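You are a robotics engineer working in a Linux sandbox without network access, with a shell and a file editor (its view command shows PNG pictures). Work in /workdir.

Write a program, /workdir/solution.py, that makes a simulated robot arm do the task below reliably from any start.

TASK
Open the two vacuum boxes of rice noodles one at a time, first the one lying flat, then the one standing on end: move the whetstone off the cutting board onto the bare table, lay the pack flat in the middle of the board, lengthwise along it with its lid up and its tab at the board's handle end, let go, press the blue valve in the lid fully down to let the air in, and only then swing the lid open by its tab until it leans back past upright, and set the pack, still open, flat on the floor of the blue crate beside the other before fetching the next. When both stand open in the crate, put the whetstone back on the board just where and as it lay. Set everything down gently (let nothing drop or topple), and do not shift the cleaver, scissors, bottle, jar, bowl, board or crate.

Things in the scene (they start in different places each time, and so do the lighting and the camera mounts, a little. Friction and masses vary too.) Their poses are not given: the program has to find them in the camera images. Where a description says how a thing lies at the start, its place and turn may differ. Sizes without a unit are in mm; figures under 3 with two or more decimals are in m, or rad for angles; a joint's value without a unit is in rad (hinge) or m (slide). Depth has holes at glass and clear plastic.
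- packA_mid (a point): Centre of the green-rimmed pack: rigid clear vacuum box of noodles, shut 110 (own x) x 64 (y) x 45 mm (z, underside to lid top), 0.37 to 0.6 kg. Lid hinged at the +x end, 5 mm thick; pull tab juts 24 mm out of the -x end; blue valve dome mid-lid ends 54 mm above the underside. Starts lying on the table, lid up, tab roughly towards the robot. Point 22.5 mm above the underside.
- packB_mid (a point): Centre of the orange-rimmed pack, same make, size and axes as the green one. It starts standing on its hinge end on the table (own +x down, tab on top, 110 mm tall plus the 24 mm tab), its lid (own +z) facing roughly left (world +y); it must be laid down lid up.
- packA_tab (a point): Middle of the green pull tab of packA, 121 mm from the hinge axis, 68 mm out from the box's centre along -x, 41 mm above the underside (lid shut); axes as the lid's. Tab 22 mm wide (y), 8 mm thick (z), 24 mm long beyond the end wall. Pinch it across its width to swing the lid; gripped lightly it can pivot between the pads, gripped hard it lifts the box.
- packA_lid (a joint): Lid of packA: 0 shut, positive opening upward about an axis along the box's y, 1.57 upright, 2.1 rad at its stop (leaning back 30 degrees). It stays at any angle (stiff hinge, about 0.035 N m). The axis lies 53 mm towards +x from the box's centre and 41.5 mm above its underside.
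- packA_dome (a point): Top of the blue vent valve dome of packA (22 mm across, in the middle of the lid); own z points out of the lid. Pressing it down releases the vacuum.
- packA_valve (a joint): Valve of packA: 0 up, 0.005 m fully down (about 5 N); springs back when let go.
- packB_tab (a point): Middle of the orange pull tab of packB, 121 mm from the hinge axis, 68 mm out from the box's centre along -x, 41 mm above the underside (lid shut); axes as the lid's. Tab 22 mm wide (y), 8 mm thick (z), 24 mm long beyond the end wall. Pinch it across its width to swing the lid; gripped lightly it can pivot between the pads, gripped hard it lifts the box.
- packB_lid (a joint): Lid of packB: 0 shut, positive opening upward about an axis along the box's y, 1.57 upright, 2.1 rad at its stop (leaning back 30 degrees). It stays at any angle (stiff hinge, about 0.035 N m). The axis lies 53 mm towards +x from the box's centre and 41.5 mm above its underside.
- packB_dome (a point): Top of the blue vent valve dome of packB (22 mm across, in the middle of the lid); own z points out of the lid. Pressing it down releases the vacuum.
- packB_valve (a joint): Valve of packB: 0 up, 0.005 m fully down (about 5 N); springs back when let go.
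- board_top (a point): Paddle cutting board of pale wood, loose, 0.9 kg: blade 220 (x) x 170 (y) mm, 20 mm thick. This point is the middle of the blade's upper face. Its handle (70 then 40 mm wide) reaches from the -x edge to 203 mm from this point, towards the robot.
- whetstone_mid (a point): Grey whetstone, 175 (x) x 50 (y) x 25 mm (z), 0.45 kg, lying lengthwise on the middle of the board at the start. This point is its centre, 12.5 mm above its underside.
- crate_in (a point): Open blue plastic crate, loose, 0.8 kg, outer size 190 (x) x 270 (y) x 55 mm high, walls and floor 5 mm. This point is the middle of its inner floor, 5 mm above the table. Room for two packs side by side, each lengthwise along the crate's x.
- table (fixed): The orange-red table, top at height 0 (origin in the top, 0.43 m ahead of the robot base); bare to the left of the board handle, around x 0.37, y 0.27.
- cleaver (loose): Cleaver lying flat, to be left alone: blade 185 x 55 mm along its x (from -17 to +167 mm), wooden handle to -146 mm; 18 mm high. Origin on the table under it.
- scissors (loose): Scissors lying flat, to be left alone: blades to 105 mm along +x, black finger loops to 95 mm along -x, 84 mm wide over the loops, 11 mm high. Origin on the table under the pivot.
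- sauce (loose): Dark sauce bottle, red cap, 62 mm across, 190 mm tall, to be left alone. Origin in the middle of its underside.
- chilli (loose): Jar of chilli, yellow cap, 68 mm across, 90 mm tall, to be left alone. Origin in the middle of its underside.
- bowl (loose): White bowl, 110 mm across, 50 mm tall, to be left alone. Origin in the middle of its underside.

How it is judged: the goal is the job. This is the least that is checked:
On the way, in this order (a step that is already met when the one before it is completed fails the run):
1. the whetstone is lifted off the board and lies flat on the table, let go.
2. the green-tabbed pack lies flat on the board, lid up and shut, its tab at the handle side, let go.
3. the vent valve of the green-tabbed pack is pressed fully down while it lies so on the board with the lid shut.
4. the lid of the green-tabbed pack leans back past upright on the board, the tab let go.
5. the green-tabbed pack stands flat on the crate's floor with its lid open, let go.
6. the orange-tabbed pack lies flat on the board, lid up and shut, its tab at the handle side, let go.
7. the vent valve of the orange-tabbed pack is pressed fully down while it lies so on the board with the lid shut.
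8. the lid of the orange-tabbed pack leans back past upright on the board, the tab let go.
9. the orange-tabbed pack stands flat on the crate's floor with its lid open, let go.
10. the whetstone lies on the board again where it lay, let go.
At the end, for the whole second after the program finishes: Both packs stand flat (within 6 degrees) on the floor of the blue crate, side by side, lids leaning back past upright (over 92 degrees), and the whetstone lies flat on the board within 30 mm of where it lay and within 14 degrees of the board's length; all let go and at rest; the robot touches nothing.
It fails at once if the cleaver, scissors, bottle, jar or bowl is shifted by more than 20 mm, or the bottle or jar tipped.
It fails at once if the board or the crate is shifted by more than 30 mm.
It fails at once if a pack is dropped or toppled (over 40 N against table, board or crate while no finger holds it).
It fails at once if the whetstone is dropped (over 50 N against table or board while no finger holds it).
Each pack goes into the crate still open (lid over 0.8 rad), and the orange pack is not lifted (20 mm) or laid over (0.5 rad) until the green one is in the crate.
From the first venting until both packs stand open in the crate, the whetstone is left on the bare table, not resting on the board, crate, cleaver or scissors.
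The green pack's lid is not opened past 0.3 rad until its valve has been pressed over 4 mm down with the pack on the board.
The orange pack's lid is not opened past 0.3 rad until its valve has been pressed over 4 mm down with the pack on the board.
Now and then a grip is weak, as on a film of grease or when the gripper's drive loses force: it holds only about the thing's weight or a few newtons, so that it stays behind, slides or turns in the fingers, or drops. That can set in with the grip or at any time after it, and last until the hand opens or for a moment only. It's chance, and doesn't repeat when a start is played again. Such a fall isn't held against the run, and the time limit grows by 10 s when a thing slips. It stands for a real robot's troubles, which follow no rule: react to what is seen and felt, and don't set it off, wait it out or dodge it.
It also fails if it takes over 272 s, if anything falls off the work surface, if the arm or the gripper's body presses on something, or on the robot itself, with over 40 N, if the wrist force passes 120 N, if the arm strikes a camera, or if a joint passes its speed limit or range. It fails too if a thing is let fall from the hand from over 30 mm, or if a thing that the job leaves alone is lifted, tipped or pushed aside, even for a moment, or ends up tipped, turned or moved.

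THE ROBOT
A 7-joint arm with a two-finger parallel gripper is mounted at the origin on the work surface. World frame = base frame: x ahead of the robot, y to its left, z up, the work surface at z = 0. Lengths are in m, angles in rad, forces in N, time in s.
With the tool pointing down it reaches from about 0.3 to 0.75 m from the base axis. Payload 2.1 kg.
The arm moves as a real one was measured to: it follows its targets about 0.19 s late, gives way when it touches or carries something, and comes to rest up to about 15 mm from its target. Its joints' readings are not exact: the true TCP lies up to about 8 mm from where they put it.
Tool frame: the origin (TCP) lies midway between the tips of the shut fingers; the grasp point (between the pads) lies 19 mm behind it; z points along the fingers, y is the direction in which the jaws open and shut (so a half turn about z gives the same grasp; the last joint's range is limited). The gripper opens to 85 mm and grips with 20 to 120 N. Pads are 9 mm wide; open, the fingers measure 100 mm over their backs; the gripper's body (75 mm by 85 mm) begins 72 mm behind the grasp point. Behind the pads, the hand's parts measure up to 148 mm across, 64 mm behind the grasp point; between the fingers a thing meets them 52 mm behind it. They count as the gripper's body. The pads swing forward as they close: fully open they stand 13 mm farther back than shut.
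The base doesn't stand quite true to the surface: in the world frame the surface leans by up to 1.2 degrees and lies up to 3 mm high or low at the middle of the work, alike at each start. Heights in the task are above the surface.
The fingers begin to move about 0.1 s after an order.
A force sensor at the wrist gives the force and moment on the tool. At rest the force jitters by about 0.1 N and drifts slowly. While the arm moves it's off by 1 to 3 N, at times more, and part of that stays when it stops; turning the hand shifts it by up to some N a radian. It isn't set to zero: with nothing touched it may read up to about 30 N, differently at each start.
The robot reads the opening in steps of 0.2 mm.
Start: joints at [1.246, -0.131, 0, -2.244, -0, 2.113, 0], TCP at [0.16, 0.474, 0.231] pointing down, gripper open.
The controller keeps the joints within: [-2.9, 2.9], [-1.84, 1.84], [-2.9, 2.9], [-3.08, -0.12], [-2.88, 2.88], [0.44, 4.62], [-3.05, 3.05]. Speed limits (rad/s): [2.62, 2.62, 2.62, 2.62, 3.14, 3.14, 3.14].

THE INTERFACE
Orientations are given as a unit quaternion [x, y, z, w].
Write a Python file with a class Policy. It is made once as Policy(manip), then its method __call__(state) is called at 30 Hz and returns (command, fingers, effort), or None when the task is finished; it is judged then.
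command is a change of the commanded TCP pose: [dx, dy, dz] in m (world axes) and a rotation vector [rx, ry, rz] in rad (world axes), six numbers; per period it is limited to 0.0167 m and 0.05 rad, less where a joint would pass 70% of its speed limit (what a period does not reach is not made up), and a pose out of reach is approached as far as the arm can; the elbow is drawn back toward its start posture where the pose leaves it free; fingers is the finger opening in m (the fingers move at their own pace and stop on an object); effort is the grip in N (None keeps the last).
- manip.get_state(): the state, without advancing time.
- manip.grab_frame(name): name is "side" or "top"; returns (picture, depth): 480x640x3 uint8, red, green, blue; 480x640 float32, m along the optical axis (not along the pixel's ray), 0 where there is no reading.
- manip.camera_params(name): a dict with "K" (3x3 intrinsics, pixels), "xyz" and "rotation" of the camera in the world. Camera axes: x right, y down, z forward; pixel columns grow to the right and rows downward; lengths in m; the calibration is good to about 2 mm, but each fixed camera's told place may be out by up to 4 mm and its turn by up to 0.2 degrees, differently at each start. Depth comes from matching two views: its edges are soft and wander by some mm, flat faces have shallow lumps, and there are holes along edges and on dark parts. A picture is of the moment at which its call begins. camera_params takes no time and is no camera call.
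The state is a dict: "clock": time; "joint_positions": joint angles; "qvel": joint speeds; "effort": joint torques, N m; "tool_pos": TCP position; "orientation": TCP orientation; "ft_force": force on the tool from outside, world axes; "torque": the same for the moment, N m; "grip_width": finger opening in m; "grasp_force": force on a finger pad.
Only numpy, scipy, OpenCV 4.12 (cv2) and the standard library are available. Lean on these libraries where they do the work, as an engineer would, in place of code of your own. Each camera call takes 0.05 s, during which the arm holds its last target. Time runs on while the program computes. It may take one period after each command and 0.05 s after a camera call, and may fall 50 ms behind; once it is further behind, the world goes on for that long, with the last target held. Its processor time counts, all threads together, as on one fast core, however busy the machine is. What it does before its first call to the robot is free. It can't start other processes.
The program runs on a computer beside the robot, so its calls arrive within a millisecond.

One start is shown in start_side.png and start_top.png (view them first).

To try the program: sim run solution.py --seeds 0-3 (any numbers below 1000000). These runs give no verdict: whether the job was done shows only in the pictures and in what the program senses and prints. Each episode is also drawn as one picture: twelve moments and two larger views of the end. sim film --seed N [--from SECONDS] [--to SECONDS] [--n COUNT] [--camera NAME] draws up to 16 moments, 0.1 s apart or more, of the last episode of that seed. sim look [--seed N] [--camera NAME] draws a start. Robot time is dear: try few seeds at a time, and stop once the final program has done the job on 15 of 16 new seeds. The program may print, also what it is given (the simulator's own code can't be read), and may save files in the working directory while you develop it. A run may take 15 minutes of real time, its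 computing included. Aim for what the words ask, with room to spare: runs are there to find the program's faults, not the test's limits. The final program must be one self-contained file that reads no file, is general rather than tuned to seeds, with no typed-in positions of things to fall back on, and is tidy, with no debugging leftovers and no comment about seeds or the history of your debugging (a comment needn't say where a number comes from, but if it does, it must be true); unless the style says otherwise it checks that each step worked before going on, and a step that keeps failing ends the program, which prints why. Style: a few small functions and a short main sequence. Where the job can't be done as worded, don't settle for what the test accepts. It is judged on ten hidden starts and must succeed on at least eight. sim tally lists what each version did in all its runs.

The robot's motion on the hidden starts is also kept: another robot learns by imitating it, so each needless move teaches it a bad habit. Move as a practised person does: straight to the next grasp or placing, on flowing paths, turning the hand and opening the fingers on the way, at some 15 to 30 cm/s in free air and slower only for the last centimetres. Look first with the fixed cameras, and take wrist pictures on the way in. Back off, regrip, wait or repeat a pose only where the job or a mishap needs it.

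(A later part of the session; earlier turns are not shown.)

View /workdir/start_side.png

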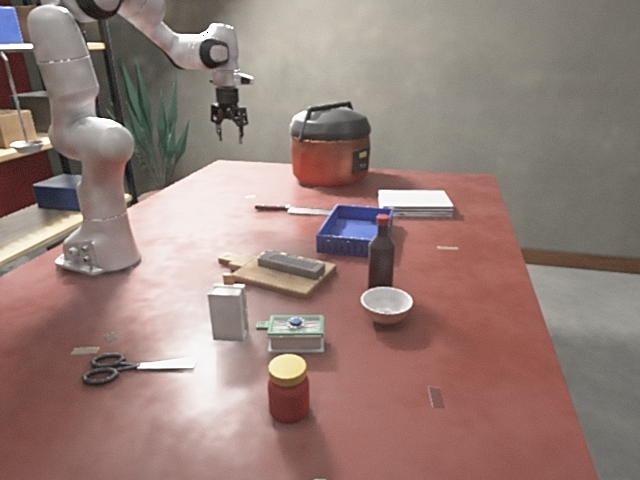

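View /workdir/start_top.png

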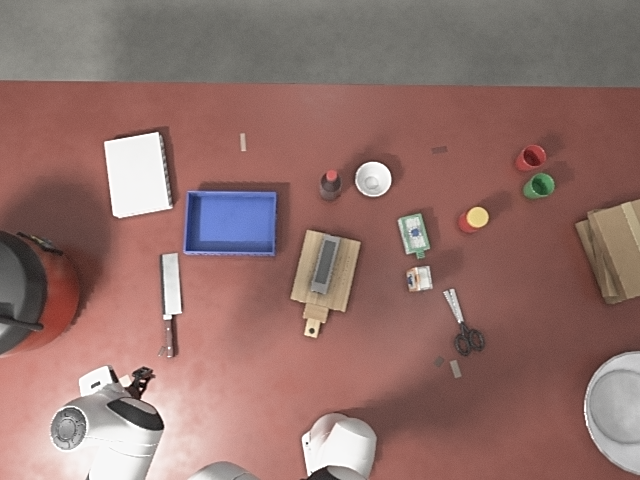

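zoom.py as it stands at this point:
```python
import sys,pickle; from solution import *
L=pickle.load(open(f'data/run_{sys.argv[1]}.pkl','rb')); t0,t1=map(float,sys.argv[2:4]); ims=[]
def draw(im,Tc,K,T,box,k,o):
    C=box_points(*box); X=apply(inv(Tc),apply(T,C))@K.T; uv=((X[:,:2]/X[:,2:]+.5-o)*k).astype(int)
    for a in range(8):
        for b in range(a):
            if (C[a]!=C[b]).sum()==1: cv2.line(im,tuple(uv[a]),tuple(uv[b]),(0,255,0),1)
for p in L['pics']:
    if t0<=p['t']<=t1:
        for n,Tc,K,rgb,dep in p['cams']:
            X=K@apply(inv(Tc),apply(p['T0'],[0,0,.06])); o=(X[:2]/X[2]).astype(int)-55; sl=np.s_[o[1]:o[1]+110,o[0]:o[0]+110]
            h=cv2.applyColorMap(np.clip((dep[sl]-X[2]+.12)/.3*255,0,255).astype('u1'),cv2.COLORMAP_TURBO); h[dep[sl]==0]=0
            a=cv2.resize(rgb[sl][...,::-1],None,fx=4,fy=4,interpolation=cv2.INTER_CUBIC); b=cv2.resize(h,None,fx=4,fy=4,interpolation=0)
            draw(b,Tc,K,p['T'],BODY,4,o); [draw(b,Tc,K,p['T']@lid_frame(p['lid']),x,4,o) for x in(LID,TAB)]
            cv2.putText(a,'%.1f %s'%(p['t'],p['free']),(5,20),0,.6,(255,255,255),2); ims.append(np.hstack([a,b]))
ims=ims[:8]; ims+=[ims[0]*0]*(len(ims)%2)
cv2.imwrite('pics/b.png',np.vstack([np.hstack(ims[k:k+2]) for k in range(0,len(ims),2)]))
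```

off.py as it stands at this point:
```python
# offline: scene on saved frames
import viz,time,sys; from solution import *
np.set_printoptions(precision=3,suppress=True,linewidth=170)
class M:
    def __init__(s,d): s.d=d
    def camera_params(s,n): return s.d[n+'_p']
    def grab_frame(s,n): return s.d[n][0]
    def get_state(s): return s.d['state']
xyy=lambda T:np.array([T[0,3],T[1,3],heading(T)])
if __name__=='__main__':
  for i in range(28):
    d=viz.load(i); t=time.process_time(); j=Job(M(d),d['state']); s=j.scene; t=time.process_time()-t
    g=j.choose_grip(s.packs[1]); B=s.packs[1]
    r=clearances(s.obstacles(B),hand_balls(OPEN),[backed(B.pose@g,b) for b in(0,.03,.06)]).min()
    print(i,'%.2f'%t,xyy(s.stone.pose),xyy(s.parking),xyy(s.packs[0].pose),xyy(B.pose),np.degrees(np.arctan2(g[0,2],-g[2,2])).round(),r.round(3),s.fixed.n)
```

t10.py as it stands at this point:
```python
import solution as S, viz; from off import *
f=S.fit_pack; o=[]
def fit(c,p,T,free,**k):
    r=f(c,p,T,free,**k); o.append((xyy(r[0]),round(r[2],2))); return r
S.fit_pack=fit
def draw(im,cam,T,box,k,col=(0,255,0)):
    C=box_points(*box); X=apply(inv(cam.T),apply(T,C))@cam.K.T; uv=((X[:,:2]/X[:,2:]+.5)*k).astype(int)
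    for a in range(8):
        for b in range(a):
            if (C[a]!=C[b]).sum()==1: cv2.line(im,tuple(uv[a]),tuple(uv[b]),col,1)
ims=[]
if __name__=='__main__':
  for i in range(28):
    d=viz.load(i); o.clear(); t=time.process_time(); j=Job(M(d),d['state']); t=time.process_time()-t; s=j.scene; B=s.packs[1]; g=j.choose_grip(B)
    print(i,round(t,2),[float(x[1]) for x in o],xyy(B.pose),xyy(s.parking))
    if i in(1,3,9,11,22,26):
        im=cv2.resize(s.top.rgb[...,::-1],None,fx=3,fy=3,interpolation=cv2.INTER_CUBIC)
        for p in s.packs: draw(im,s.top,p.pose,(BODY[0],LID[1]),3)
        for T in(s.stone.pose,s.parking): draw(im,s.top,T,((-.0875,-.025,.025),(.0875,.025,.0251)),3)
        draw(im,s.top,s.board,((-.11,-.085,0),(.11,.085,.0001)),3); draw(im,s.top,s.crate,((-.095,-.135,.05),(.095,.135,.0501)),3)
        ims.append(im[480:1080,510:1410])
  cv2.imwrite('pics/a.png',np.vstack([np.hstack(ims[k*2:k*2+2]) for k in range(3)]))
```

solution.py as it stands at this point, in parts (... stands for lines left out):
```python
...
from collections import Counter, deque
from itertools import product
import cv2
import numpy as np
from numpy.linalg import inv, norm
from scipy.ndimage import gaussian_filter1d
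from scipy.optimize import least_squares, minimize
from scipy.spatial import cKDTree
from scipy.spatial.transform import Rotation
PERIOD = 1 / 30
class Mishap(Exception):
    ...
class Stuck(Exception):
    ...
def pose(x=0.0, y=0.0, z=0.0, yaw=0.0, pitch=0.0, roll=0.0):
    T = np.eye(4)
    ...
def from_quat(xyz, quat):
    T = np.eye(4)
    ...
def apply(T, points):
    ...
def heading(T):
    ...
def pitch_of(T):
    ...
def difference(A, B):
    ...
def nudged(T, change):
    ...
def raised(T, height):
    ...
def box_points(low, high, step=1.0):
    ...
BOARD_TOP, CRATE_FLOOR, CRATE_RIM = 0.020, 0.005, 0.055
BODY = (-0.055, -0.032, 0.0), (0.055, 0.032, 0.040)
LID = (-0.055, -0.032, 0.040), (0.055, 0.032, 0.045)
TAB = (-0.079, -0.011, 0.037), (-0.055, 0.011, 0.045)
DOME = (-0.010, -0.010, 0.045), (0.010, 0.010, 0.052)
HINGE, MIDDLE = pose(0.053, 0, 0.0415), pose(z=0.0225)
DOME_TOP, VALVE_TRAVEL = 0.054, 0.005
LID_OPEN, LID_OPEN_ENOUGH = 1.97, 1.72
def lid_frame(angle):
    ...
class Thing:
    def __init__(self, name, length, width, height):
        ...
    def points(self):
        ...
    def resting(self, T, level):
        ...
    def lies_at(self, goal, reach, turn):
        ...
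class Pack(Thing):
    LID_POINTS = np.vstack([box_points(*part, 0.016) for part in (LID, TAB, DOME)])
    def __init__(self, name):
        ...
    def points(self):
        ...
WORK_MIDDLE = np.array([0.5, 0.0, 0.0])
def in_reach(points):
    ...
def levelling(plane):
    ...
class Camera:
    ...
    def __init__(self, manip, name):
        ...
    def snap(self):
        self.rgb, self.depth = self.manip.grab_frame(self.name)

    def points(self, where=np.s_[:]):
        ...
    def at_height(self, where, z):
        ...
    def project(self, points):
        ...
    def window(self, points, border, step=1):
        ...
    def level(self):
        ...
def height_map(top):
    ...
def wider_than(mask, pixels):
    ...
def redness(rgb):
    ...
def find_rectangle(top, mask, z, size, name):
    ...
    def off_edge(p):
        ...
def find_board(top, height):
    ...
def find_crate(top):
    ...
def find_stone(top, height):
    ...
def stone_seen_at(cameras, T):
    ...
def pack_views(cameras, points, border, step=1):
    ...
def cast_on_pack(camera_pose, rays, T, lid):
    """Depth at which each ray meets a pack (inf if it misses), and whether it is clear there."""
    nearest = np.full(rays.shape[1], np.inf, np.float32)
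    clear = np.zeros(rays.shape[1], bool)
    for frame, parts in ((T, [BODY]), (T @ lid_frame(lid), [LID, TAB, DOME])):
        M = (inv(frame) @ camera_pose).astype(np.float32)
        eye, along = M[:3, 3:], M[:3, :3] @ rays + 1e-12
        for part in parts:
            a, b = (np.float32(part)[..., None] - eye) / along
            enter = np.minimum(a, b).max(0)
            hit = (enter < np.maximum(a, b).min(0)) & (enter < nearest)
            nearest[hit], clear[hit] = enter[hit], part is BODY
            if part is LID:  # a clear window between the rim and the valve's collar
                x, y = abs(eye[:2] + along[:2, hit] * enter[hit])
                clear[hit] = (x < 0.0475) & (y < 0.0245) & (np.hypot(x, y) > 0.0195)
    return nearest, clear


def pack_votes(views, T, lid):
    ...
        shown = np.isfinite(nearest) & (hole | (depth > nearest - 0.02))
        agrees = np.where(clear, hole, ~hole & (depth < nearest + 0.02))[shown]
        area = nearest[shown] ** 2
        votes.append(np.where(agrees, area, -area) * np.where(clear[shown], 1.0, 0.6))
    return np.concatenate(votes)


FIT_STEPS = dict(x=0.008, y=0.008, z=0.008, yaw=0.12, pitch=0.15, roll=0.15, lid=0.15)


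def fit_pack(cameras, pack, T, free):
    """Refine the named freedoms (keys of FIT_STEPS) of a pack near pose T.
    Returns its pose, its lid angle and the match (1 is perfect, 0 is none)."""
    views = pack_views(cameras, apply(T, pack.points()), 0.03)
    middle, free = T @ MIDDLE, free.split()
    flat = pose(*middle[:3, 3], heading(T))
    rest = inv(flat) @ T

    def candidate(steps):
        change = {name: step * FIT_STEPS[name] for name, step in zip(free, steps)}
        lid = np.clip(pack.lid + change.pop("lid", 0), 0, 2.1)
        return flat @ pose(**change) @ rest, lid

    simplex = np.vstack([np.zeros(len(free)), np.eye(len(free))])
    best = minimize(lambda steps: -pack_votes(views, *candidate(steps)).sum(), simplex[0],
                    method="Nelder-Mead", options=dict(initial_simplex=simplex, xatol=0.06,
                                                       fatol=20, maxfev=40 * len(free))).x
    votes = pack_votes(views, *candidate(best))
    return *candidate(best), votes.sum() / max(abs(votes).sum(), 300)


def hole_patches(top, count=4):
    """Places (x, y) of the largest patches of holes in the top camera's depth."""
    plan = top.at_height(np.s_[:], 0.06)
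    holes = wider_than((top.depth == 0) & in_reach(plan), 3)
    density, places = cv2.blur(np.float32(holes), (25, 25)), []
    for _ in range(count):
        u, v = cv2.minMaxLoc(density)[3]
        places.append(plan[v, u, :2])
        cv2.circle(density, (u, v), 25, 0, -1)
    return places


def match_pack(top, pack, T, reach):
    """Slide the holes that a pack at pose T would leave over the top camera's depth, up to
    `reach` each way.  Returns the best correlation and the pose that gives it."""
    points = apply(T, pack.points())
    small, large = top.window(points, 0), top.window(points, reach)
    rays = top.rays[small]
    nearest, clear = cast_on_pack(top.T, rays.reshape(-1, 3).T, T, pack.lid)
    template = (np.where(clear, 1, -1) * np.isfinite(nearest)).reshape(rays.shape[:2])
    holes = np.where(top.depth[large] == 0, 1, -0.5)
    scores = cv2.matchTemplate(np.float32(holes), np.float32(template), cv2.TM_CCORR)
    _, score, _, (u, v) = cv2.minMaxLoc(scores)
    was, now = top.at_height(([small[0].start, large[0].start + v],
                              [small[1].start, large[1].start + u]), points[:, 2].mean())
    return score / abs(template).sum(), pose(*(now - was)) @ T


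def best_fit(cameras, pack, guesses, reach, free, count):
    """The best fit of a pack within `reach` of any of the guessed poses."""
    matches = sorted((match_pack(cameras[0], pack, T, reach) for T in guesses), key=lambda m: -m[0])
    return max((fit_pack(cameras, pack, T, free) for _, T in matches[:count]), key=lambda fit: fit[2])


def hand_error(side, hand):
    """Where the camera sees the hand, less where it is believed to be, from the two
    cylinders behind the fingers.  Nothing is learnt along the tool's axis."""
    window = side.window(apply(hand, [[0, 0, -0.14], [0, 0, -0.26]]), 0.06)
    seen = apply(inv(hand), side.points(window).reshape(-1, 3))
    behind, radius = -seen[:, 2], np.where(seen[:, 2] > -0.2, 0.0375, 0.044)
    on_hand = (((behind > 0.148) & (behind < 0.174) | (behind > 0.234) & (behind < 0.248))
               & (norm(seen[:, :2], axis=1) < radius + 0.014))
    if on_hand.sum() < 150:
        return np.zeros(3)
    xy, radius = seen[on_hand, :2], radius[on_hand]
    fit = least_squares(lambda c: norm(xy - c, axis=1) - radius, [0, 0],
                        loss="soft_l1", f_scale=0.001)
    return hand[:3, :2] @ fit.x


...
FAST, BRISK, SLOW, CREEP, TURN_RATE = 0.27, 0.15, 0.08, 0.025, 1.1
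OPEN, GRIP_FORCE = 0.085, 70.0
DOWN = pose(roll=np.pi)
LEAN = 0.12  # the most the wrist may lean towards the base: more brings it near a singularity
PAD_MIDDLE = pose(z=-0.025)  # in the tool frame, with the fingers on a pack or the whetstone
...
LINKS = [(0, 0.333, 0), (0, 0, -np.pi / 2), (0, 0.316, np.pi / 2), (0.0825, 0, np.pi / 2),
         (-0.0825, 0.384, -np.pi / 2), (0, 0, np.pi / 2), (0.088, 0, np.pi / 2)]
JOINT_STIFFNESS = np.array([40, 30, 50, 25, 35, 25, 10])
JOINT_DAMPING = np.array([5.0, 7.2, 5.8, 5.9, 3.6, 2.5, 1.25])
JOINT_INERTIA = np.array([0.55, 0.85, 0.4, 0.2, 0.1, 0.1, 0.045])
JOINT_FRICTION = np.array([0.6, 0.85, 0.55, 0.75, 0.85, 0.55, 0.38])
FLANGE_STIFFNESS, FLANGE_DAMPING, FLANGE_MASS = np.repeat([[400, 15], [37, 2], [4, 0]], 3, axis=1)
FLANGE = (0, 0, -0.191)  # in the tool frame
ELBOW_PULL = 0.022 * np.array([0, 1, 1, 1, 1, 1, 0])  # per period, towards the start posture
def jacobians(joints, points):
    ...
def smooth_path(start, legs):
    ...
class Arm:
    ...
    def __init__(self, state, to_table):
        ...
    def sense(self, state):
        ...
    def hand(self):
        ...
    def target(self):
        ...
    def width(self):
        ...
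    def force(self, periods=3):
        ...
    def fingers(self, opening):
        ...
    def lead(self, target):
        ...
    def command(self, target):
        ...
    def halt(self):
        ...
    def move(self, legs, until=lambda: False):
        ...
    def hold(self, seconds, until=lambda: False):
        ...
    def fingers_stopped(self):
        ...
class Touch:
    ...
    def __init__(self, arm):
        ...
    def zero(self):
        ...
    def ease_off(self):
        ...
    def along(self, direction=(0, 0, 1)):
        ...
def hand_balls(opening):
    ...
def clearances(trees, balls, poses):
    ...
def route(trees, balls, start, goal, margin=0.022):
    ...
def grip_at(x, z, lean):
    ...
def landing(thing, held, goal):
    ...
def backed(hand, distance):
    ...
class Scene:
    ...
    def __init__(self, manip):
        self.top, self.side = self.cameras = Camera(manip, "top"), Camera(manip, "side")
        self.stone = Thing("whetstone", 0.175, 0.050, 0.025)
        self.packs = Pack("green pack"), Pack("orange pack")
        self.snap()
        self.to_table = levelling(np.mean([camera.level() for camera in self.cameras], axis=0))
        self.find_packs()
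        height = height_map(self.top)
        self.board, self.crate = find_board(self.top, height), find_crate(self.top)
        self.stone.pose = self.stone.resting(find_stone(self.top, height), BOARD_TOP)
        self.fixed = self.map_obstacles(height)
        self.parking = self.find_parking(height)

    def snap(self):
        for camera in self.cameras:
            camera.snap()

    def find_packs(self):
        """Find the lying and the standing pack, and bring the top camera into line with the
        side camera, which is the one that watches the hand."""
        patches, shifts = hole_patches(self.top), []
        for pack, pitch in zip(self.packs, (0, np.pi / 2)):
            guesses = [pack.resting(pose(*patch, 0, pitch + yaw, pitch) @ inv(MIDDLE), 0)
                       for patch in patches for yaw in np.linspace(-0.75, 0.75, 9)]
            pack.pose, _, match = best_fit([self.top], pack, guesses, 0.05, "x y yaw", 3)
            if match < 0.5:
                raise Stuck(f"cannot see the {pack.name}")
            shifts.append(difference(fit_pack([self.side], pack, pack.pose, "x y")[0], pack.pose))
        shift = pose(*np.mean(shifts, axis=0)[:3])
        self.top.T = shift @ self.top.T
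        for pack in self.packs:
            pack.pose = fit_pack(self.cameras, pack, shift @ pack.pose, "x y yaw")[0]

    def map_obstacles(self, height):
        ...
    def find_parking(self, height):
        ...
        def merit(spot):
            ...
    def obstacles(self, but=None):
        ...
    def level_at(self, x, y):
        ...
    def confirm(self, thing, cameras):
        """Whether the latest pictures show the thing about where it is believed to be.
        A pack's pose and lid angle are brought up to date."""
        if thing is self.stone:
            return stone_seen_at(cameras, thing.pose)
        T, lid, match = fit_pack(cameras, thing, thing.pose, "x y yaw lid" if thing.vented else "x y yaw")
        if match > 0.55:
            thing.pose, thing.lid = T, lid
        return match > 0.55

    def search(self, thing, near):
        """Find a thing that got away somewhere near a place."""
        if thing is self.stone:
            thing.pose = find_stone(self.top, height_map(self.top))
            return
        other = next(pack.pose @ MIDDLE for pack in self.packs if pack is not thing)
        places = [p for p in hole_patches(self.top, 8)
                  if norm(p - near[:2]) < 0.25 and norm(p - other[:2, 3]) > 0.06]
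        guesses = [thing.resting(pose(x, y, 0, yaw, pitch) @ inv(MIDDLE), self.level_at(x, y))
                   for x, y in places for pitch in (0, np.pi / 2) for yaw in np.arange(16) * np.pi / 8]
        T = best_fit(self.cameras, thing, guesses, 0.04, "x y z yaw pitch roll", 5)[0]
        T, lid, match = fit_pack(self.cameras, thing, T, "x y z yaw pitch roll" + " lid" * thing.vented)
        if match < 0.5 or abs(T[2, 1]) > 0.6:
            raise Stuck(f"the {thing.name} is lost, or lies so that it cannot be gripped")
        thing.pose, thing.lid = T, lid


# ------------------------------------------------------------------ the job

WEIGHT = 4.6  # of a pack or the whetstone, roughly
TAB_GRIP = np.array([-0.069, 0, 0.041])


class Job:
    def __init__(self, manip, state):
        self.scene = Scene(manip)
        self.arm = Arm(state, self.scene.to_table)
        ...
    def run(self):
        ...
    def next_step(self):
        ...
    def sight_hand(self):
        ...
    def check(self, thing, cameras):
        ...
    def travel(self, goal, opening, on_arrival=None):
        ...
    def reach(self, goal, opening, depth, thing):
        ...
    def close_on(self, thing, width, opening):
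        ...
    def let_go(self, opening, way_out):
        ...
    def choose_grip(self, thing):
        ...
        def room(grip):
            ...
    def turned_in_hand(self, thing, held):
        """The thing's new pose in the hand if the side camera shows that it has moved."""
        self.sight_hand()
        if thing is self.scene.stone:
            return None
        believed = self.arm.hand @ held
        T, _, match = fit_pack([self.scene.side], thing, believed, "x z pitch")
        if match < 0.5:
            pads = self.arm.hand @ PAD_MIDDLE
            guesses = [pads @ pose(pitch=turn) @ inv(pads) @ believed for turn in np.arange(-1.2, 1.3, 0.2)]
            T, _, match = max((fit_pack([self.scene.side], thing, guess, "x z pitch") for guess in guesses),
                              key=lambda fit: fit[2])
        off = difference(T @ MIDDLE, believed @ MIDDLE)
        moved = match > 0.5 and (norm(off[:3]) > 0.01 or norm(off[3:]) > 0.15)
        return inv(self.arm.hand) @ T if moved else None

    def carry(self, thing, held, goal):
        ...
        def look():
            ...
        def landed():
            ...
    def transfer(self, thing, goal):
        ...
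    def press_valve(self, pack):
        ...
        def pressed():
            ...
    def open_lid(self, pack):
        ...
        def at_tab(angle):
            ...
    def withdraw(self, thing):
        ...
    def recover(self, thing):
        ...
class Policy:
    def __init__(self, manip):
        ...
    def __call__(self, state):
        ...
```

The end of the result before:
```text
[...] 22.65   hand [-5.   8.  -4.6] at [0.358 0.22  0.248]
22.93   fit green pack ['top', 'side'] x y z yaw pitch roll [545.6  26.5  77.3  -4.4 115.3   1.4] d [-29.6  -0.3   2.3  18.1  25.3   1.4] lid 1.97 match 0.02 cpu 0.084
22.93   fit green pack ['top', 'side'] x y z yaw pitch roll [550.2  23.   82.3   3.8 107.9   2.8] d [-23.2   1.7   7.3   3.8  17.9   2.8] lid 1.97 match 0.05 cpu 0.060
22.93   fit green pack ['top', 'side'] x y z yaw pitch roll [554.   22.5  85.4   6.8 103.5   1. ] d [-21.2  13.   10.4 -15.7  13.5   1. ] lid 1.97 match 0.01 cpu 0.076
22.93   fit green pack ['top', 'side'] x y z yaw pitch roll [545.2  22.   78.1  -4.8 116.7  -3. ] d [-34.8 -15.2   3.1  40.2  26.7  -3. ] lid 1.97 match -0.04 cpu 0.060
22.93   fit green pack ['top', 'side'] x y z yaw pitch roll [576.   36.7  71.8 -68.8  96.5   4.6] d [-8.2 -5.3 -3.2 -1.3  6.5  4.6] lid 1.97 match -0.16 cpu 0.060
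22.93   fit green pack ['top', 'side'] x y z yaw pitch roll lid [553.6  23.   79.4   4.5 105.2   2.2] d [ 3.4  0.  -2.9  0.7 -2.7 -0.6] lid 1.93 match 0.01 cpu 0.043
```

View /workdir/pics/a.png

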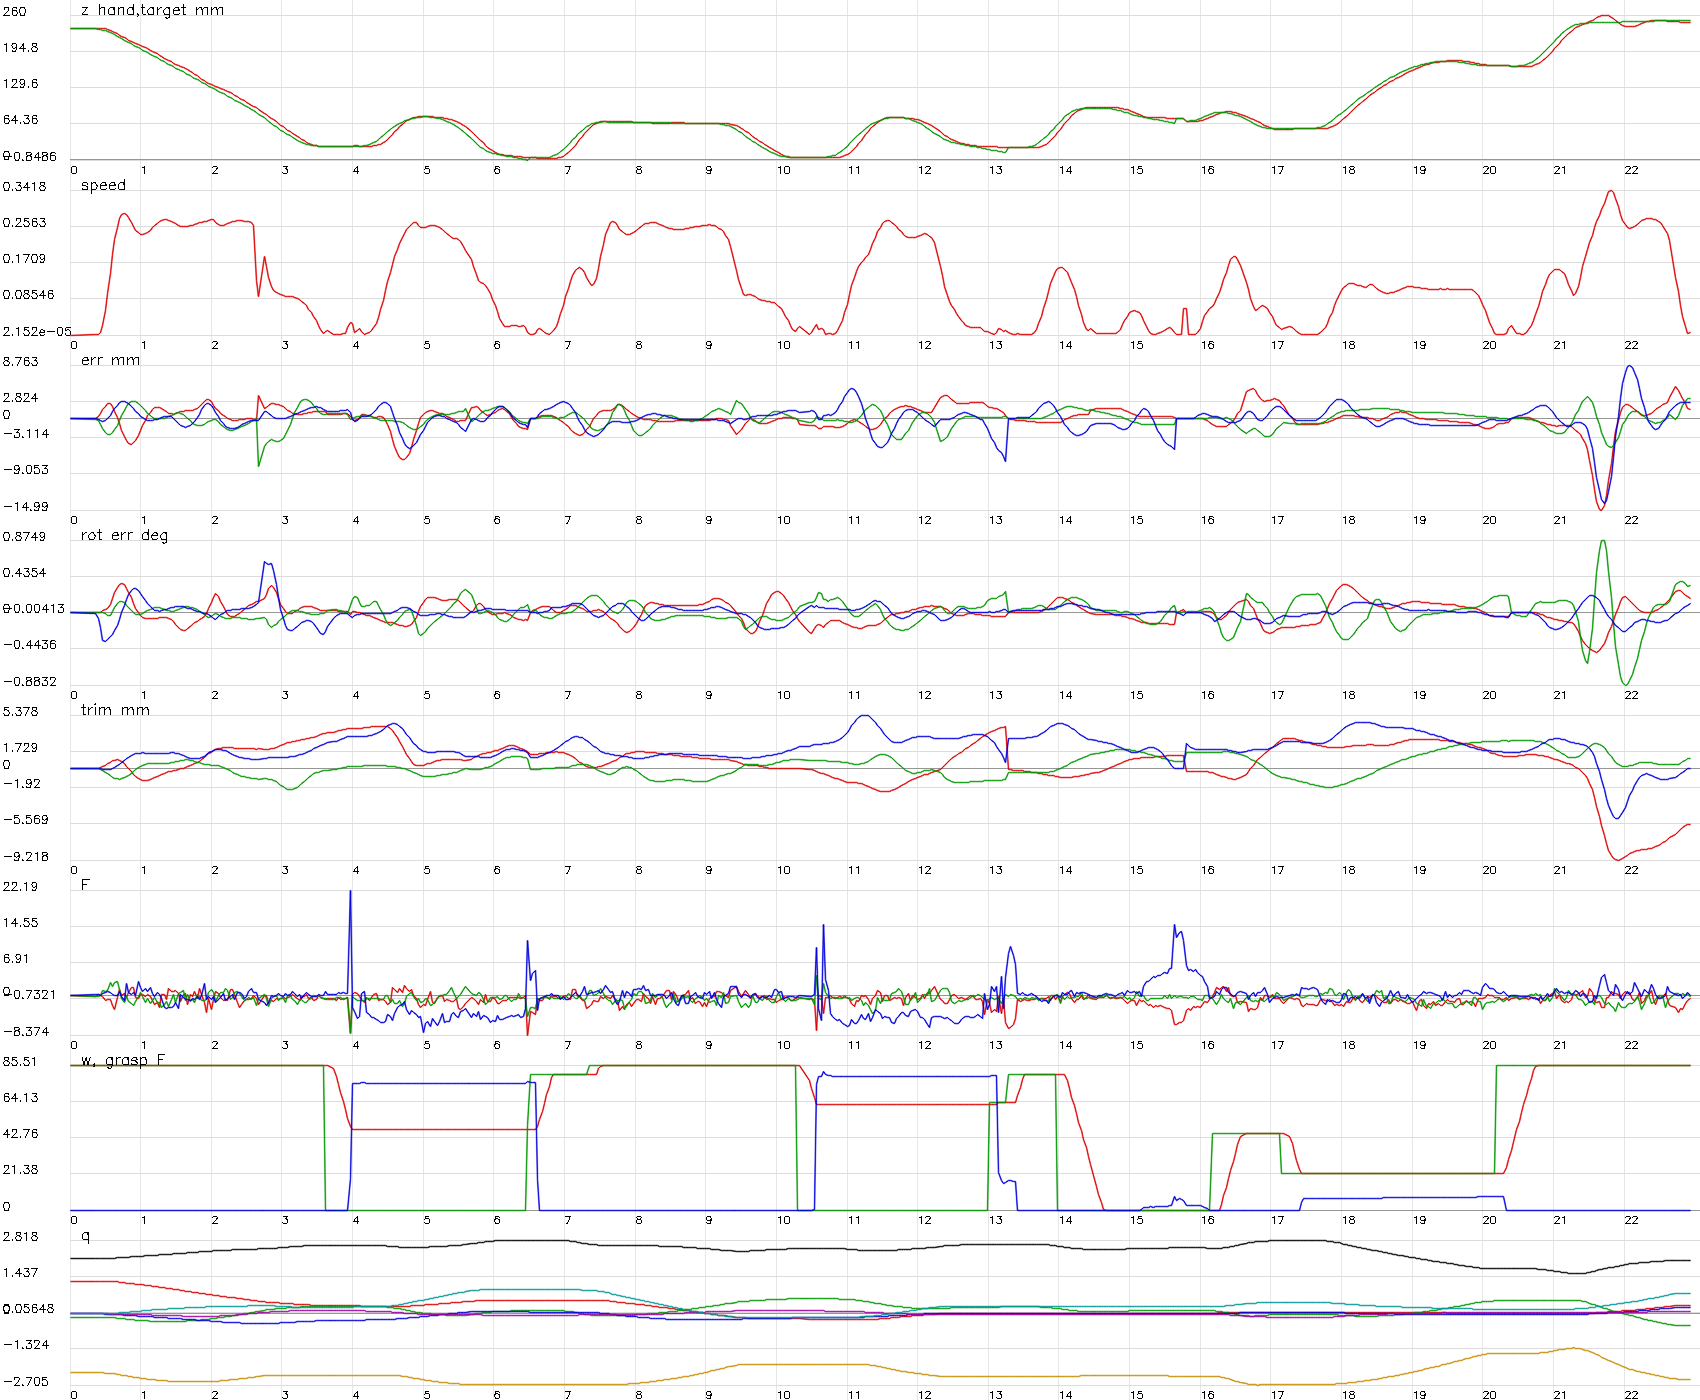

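```bash
cd /workdir; python3 zoom.py 2 12 23
```

View /workdir/pics/b.png

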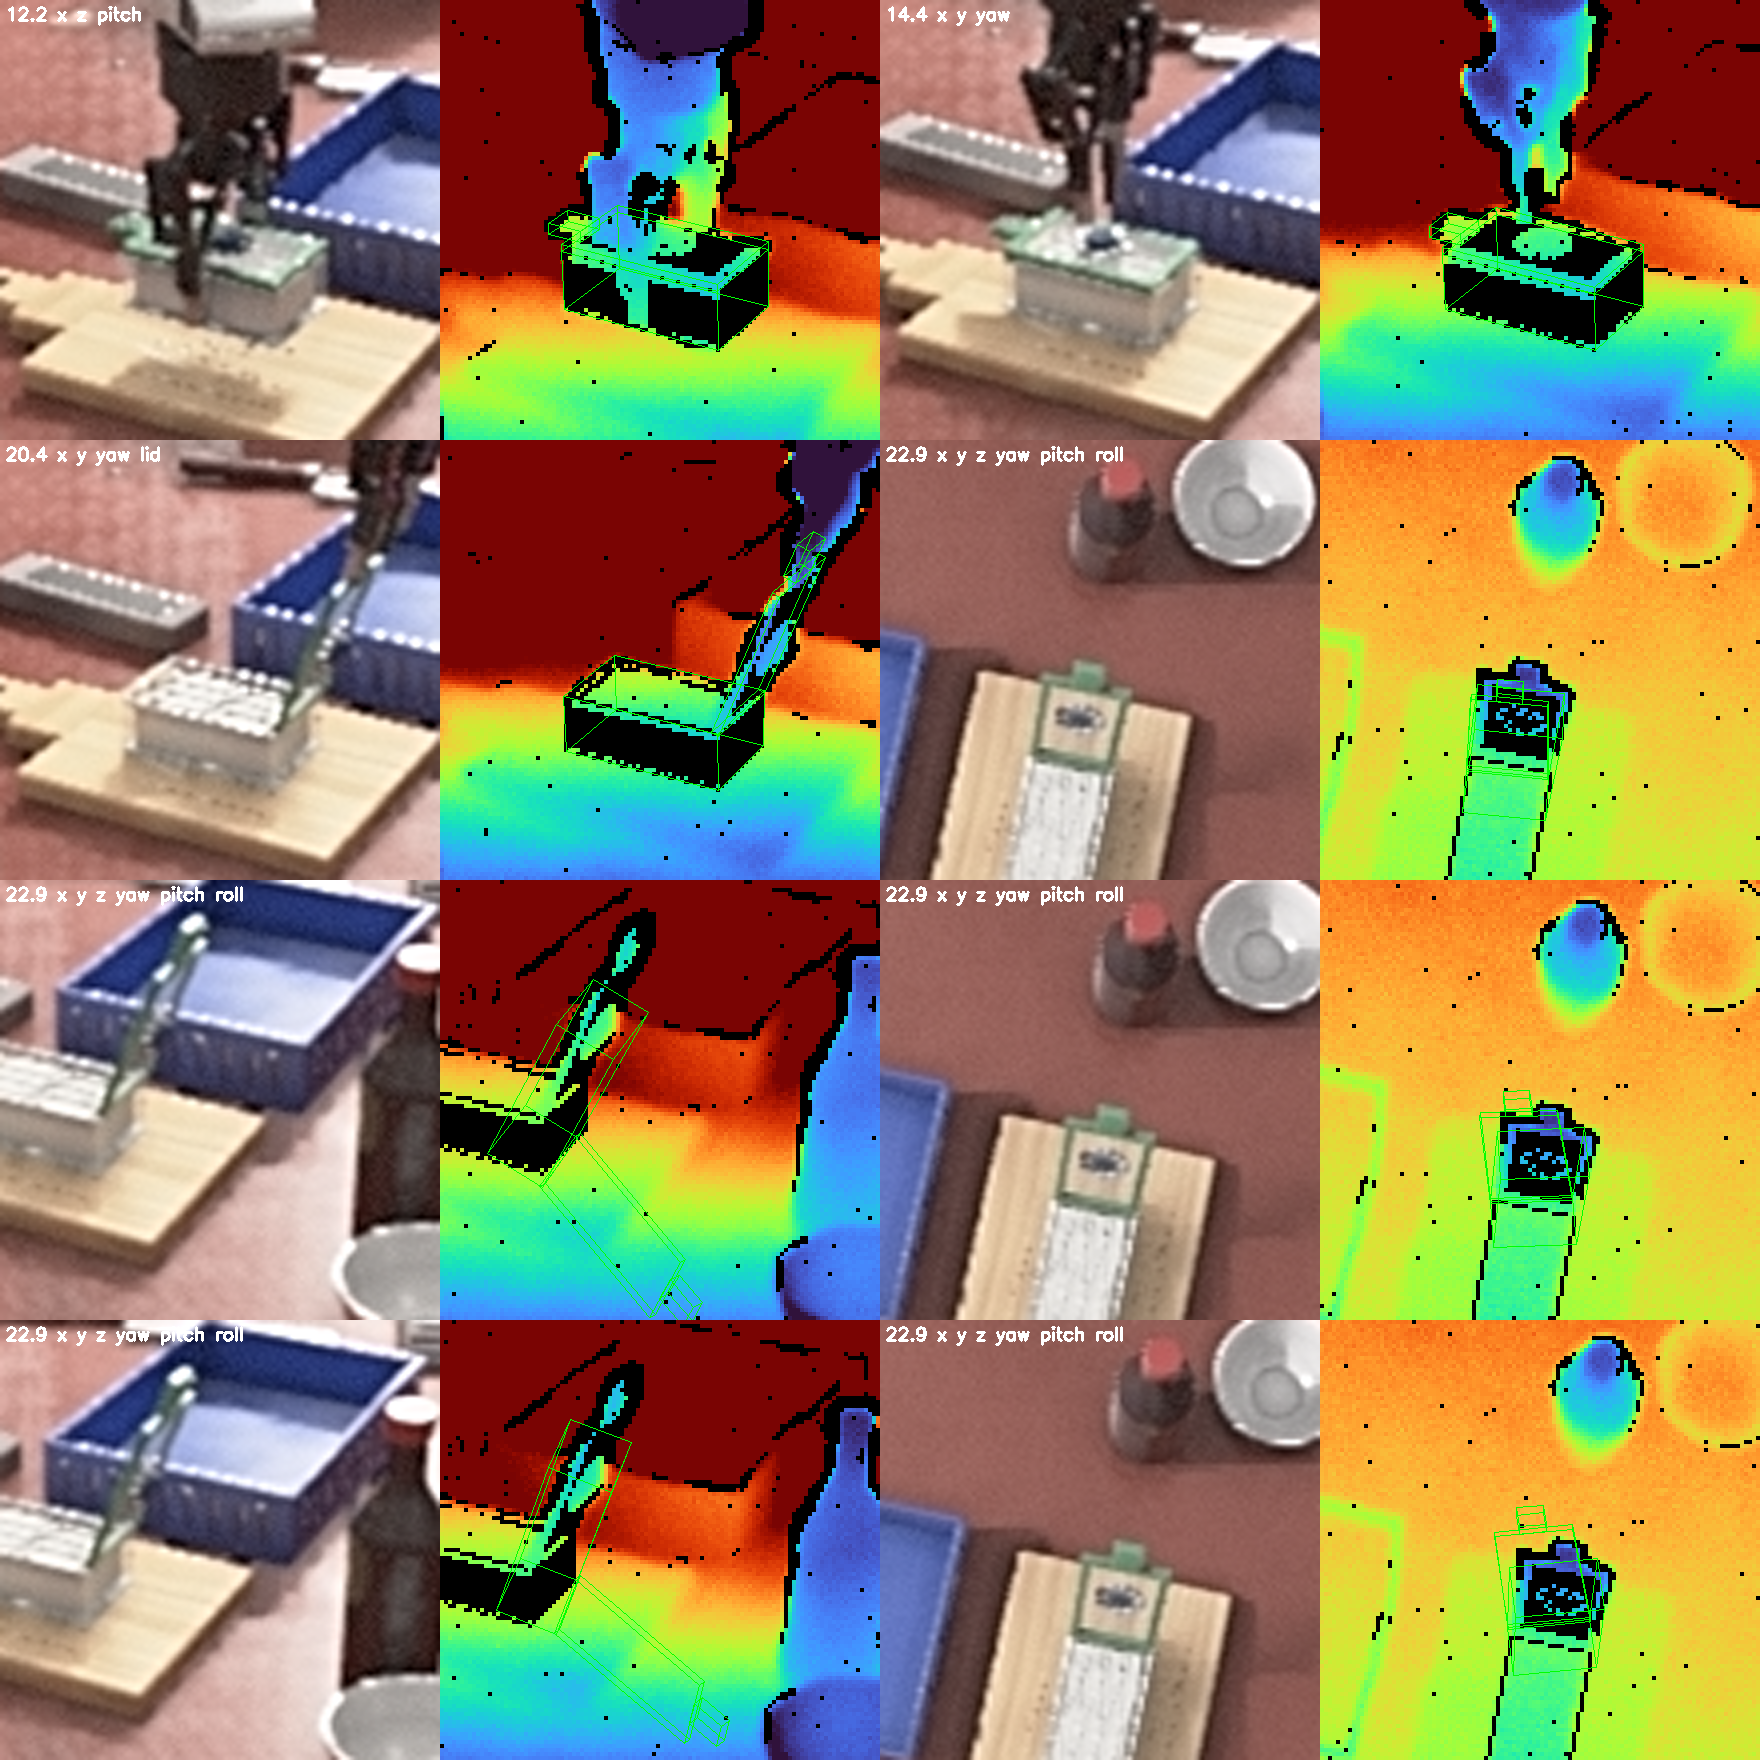

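```bash
cd /workdir; python3 - <<'E'
s=open('solution.py').read()
s=s.replace('''            nearest[hit], clear[hit] = enter[hit], part is BODY
            if part is LID:  # a clear window between the rim and the valve's collar
                x, y = abs(eye[:2] + along[:2, hit] * enter[hit])
                clear[hit] = (x < 0.0475) & (y < 0.0245) & (np.hypot(x, y) > 0.0195)
''','''            nearest[hit], clear[hit] = enter[hit], False
            x, y, z = abs(eye + along[:, hit] * enter[hit])
            if part is BODY:  # clear but for the noodles, which show at its open top
                clear[hit] = (x > 0.053) | (y > 0.030) | (z < 0.001)
            elif part is LID:  # a clear window between the rim and the valve's collar
                clear[hit] = (x < 0.0475) & (y < 0.0245) & (np.hypot(x, y) > 0.0195)
''')
a=s.index('def match_pack'); b=s.index('def hand_error')
s=s[:a]+'''def match_pack(top, height, pack, T, reach):
    """Slide the holes and heights that a pack at pose T would show over the top camera's
    depth, up to `reach` each way.  Returns the best correlation and the pose that gives it."""
    points = apply(T, pack.points())
    small, large = top.window(points, 0.006), top.window(points, reach)
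    rays = top.rays[small]
    nearest, clear = cast_on_pack(top.T, rays.reshape(-1, 3).T, T, pack.lid)
    solid = np.isfinite(nearest) & ~clear
    template = np.float32([clear, solid]).T.reshape(*rays.shape[:2], 2)
    seen = np.float32(np.dstack([top.depth[large] == 0, height[large] > 0.027]))
    _, score, _, (u, v) = cv2.minMaxLoc(cv2.matchTemplate(seen, template, cv2.TM_CCOEFF_NORMED))
    was, now = top.at_height(([small[0].start, large[0].start + v],
                              [small[1].start, large[1].start + u]), points[:, 2].mean())
    return score, pose(*(now - was)) @ T


def best_matches(top, height, pack, guesses, reach, count):
    matches = sorted((match_pack(top, height, pack, T, reach) for T in guesses), key=lambda m: -m[0])
    return [T for _, T in matches[:count]]


def best_fit(cameras, pack, guesses, free):
    return max((fit_pack(cameras, pack, T, free) for T in guesses), key=lambda fit: fit[2])


'''+s[b:]
s=s.replace('''            pack.pose, _, match = best_fit([self.top], pack, guesses, 0.05, "x y yaw", 3)
''','''            guesses = best_matches(self.top, height, pack, guesses, 0.05, 3)
            pack.pose, _, match = best_fit([self.top], pack, guesses, "x y yaw")
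''').replace('''        self.find_packs()
        height = height_map(self.top)
''','''        height = height_map(self.top)
        self.find_packs(height)
''').replace("def find_packs(self)","def find_packs(self, height)")
s=s.replace('''            T, _, match = max((fit_pack([self.scene.side], thing, guess, "x z pitch") for guess in guesses),
                              key=lambda fit: fit[2])
''','''            T, _, match = best_fit([self.scene.side], thing, guesses, "x z pitch")
''')
a=s.index('    def search(self'); b=s.index('# ------------------------------------------------------------------ the job')
s=s[:a]+'''    def search(self, thing, near):
        """Find a thing that got away somewhere near a place."""
        height = height_map(self.top)
        if thing is self.stone:
            thing.pose = find_stone(self.top, height)
            return
        other = next(pack for pack in self.packs if pack is not thing)
        for camera in self.cameras:
            blank_out(camera, other)
        height[self.top.depth == FAR] = 0
        stances = product(np.arange(24) * np.pi / 12, (0,) if thing.lid > 1 else (0, np.pi / 2))
        guesses = [thing.resting(pose(*near[:2], 0, *stance) @ inv(MIDDLE), 0) for stance in stances]
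        guesses = [thing.resting(T, self.level_at(*(T @ MIDDLE)[:2, 3]))
                   for T in best_matches(self.top, height, thing, guesses, 0.15, 6)]
        T = best_fit(self.cameras, thing, guesses, "x y z yaw pitch roll")[0]
        T, lid, match = fit_pack(self.cameras, thing, T, "x y z yaw pitch roll" + " lid" * thing.vented)
        if match < 0.4 or abs(T[2, 1]) > 0.6:
            raise Stuck(f"the {thing.name} is lost, or lies so that it cannot be gripped")
        thing.pose, thing.lid = T, lid


'''+s[b:]
s=s.replace('''def hole_patches''','''def blank_out(camera, pack):
    """Make a pack of known pose count as something in the way, not as a pack to be found."""
    window = camera.window(apply(pack.pose, pack.points()), 0.01)
    rays = camera.rays[window]
    nearest, _ = cast_on_pack(camera.T, rays.reshape(-1, 3).T, pack.pose, pack.lid)
    camera.depth[window][np.isfinite(nearest).reshape(rays.shape[:2])] = 0.1


def hole_patches''').replace('''        height = height_map(self.top)
        if thing is self.stone:
            thing.pose = find_stone(self.top, height)
''','''        if thing is self.stone:
            thing.pose = find_stone(self.top, height_map(self.top))
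''').replace("        height[self.top.depth == FAR] = 0\n","").replace("best_matches(self.top, height, thing, guesses, 0.15, 6)","best_matches(self.top, height_map(self.top), thing, guesses, 0.15, 6)").replace("height[large] > 0.027]","(height[large] > 0.027) & (height[large] < 0.2)]")
s=s.replace("self.rgb, self.depth = self.manip.grab_frame(self.name)","self.rgb, self.depth = map(np.array, self.manip.grab_frame(self.name))")
s=s.replace('''    views = pack_views(cameras, apply(T, pack.points()), 0.03)
    middle, free = T @ MIDDLE, free.split()
''','''    middle, free = T @ MIDDLE, free.split()
    lids = np.linspace(0, 2.1, 22) if "lid" in free else [pack.lid]
    tabs = [apply(lid_frame(lid), TAB[0]) for lid in lids]
    views = pack_views(cameras, apply(T, np.vstack([pack.corners, tabs])), 0.03)
    rough_lid = max(lids, key=lambda lid: pack_votes(views, T, lid).sum())
''').replace("np.clip(pack.lid + change","np.clip(rough_lid + change").replace("roll=0.15, lid=0.15","roll=0.15, lid=0.08")
s=s.replace('''        if match > 0.55:
            thing.pose, thing.lid = T, lid
        return match > 0.55''','''        if match > 0.4:
            thing.pose, thing.lid = T, lid
        return match > 0.4''')
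open('solution.py','w').write(s)
E
cat > t16.py <<'E'
from off import *; import pickle
L=pickle.load(open('data/run_2.pkl','rb')); d=viz.load(2); s=Scene(M(d)); A=s.packs[0]; A.vented=True; A.lid=1.97
p=[p for p in L['pics'] if p['t']>22][0]
for c,x in zip(s.cameras,p['cams']): c.T,c.rgb,c.depth=x[1],x[3].copy(),x[4].copy()
A.pose=s.board
for cams in([s.top],[s.side],s.cameras): t=time.time(); r=fit_pack(cams,A,s.board,'x y yaw lid'); print(xyy(r[0]),r[1:],time.time()-t)
t=time.time(); s.search(A,np.array([.58,.1])); print(A.pose,A.lid,time.time()-t)
log=[l for l in L['log'] if 14.9<l['clock']<15.8]
for l in log: print(round(l['clock'],2),round(l['hand'][2,3]*1e3,1),round(l['ft_force'][2]-log[0]['ft_force'][2],1),round(l['grasp_force'],2))
E
OMP_NUM_THREADS=1 python3 t16.py;  OMP_NUM_THREADS=1 python3 t10.py | cut -c1-110
```

```text
[ 0.51   0.034 -0.178] (np.float64(1.9120204143720874), np.float64(0.6186328855473676)) 0.02568507194519043
[ 0.508  0.035 -0.18 ] (np.float64(1.9436563816448262), np.float64(0.6595225108882318)) 0.03152894973754883
[ 0.509  0.034 -0.181] (np.float64(1.9313367219477169), np.float64(0.6254780678790206)) 0.058855533599853516
[[ 0.982  0.18  -0.052  0.511]
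 [-0.18   0.984  0.012  0.034]
 [ 0.053 -0.003  0.999  0.018]
 [ 0.     0.     0.     1.   ]] 1.999795752401447 0.6468613147735596
14.93 90.8 0.0 0.0
14.97 89.5 1.0 0.0
15.0 87.9 0.5 0.0
15.03 86.0 0.5 0.0
15.07 84.1 0.8 0.0
15.1 82.2 0.3 0.0
15.13 80.4 0.7 0.0
15.17 78.7 -0.3 0.11
15.2 77.3 1.8 1.3
15.23 76.4 2.9 1.59
15.27 75.9 3.0 1.74
15.3 75.8 3.3 1.78
15.33 75.8 4.0 1.77
15.37 75.8 3.7 1.78
15.4 75.7 4.1 1.8
15.43 75.6 4.1 1.84
15.47 75.4 4.5 1.91
15.5 75.1 4.7 2.02
15.53 74.6 4.5 2.17
15.57 74.1 5.6 2.36
15.6 73.4 5.7 2.58
15.63 73.0 14.8 7.87
15.67 73.1 12.2 5.77
15.7 73.1 13.1 6.58
15.73 73.1 13.4 6.4
15.77 73.2 11.6 5.76
0 0.4 [0.76, 0.77, 0.77, 0.72, 0.79, 0.78, 0.78, 0.85, 0.74, 0.83] [ 0.452 -0.252  1.432] [ 0.428  0.189 -0.36
1 0.4 [0.82, 0.82, 0.82, 0.74, 0.83, 0.81, 0.81, 0.87, 0.78, 0.86] [ 0.609 -0.274  1.523] [0.398 0.188 0.043]
2 0.38 [0.81, 0.81, 0.81, 0.78, 0.8, 0.8, 0.8, 0.87, 0.79, 0.85] [ 0.428 -0.245  1.59 ] [ 0.338  0.238 -0.285]
3 0.38 [0.84, 0.84, 0.83, 0.75, 0.77, 0.77, 0.78, 0.93, 0.79, 0.88] [ 0.558 -0.344  1.959] [ 0.397  0.142 -0.2
4 0.34 [0.75, 0.75, 0.75, 0.73, 0.81, 0.81, 0.82, 0.87, 0.72, 0.85] [ 0.618 -0.239  1.408] [ 0.35   0.223 -0.2
5 0.35 [0.8, 0.8, 0.8, 0.72, 0.8, 0.79, 0.8, 0.94, 0.76, 0.89] [ 0.509 -0.239  1.901] [ 0.377  0.262 -0.281]
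6 0.34 [0.78, 0.79, 0.78, 0.7, 0.85, 0.86, 0.85, 0.93, 0.74, 0.91] [ 0.539 -0.303  1.877] [ 0.336  0.2   -0.21
7 0.36 [0.86, 0.86, 0.86, 0.76, 0.78, 0.8, 0.79, 0.89, 0.82, 0.86] [ 0.463 -0.281  1.651] [ 0.351  0.203 -0.28
8 0.35 [0.81, 0.8, 0.8, 0.7, 0.84, 0.82, 0.84, 0.82, 0.74, 0.82] [ 0.449 -0.253  1.326] [ 0.347  0.222 -0.024]
9 0.35 [0.82, 0.82, 0.82, 0.74, 0.88, 0.87, 0.88, 0.89, 0.77, 0.89] [ 0.489 -0.316  1.792] [0.337 0.214 0.14 ]
10 0.33 [0.78, 0.78, 0.78, 0.75, 0.85, 0.86, 0.86, 0.95, 0.76, 0.91] [ 0.673 -0.247  1.865] [ 0.345  0.286 -0.
11 0.36 [0.74, 0.74, 0.74, 0.73, 0.79, 0.79, 0.79, 0.9, 0.73, 0.86] [ 0.604 -0.304  1.623] [ 0.331  0.219 -0.3
12 0.38 [0.78, 0.78, 0.78, 0.71, 0.88, 0.88, 0.88, 0.92, 0.75, 0.91] [ 0.69  -0.188  1.627] [ 0.35   0.214 -0.
13 0.34 [0.76, 0.75, 0.76, 0.74, 0.83, 0.82, 0.82, 0.9, 0.74, 0.87] [ 0.684 -0.222  1.49 ] [ 0.367  0.184 -0.3
14 0.35 [0.79, 0.81, 0.8, 0.76, 0.83, 0.84, 0.8, 0.92, 0.78, 0.89] [ 0.688 -0.202  1.552] [0.343 0.227 0.115]
15 0.34 [0.77, 0.76, 0.77, 0.71, 0.9, 0.89, 0.89, 0.94, 0.74, 0.92] [ 0.696 -0.224  1.913] [ 0.344  0.32  -0.3
16 0.37 [0.76, 0.75, 0.76, 0.72, 0.9, 0.89, 0.89, 0.89, 0.68, 0.9] [ 0.591 -0.274  1.885] [0.403 0.213 0.041]
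17 0.38 [0.82, 0.82, 0.83, 0.7, 0.91, 0.91, 0.91, 0.86, 0.77, 0.87] [ 0.656 -0.176  1.296] [ 0.342  0.27  -0.2
18 0.37 [0.8, 0.8, 0.81, 0.78, 0.86, 0.86, 0.87, 0.87, 0.79, 0.86] [ 0.644 -0.246  1.274] [ 0.37   0.219 -0.19
19 0.36 [0.79, 0.81, 0.79, 0.75, 0.83, 0.83, 0.84, 0.9, 0.78, 0.88] [ 0.66  -0.275  1.505] [ 0.35   0.233 -0.3
20 0.35 [0.81, 0.8, 0.8, 0.76, 0.82, 0.82, 0.82, 0.88, 0.78, 0.86] [ 0.46  -0.306  1.681] [ 0.353  0.143 -0.06
21 0.36 [0.74, 0.74, 0.74, 0.75, 0.86, 0.87, 0.84, 0.87, 0.74, 0.87] [ 0.671 -0.257  1.331] [ 0.371  0.151 -0.
22 0.36 [0.79, 0.8, 0.79, 0.78, 0.84, 0.84, 0.85, 0.92, 0.79, 0.89] [ 0.705 -0.191  1.859] [ 0.365  0.163 -0.0
23 0.36 [0.79, 0.78, 0.79, 0.74, 0.9, 0.89, 0.9, 0.89, 0.76, 0.89] [ 0.668 -0.24   1.43 ] [ 0.341  0.166 -0.37
24 0.36 [0.8, 0.8, 0.79, 0.71, 0.83, 0.82, 0.83, 0.87, 0.76, 0.86] [ 0.521 -0.309  1.591] [ 0.404  0.169 -0.14
25 0.37 [0.76, 0.76, 0.75, 0.74, 0.82, 0.8, 0.82, 0.85, 0.74, 0.84] [ 0.426 -0.307  1.443] [ 0.373  0.13  -0.1
26 0.36 [0.76, 0.75, 0.76, 0.74, 0.84, 0.85, 0.84, 0.89, 0.73, 0.86] [ 0.641 -0.201  1.375] [0.377 0.248 0.082
27 0.37 [0.79, 0.78, 0.78, 0.74, 0.81, 0.82, 0.81, 0.9, 0.76, 0.86] [ 0.676 -0.165  1.449] [ 0.387  0.175 -0.3
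```

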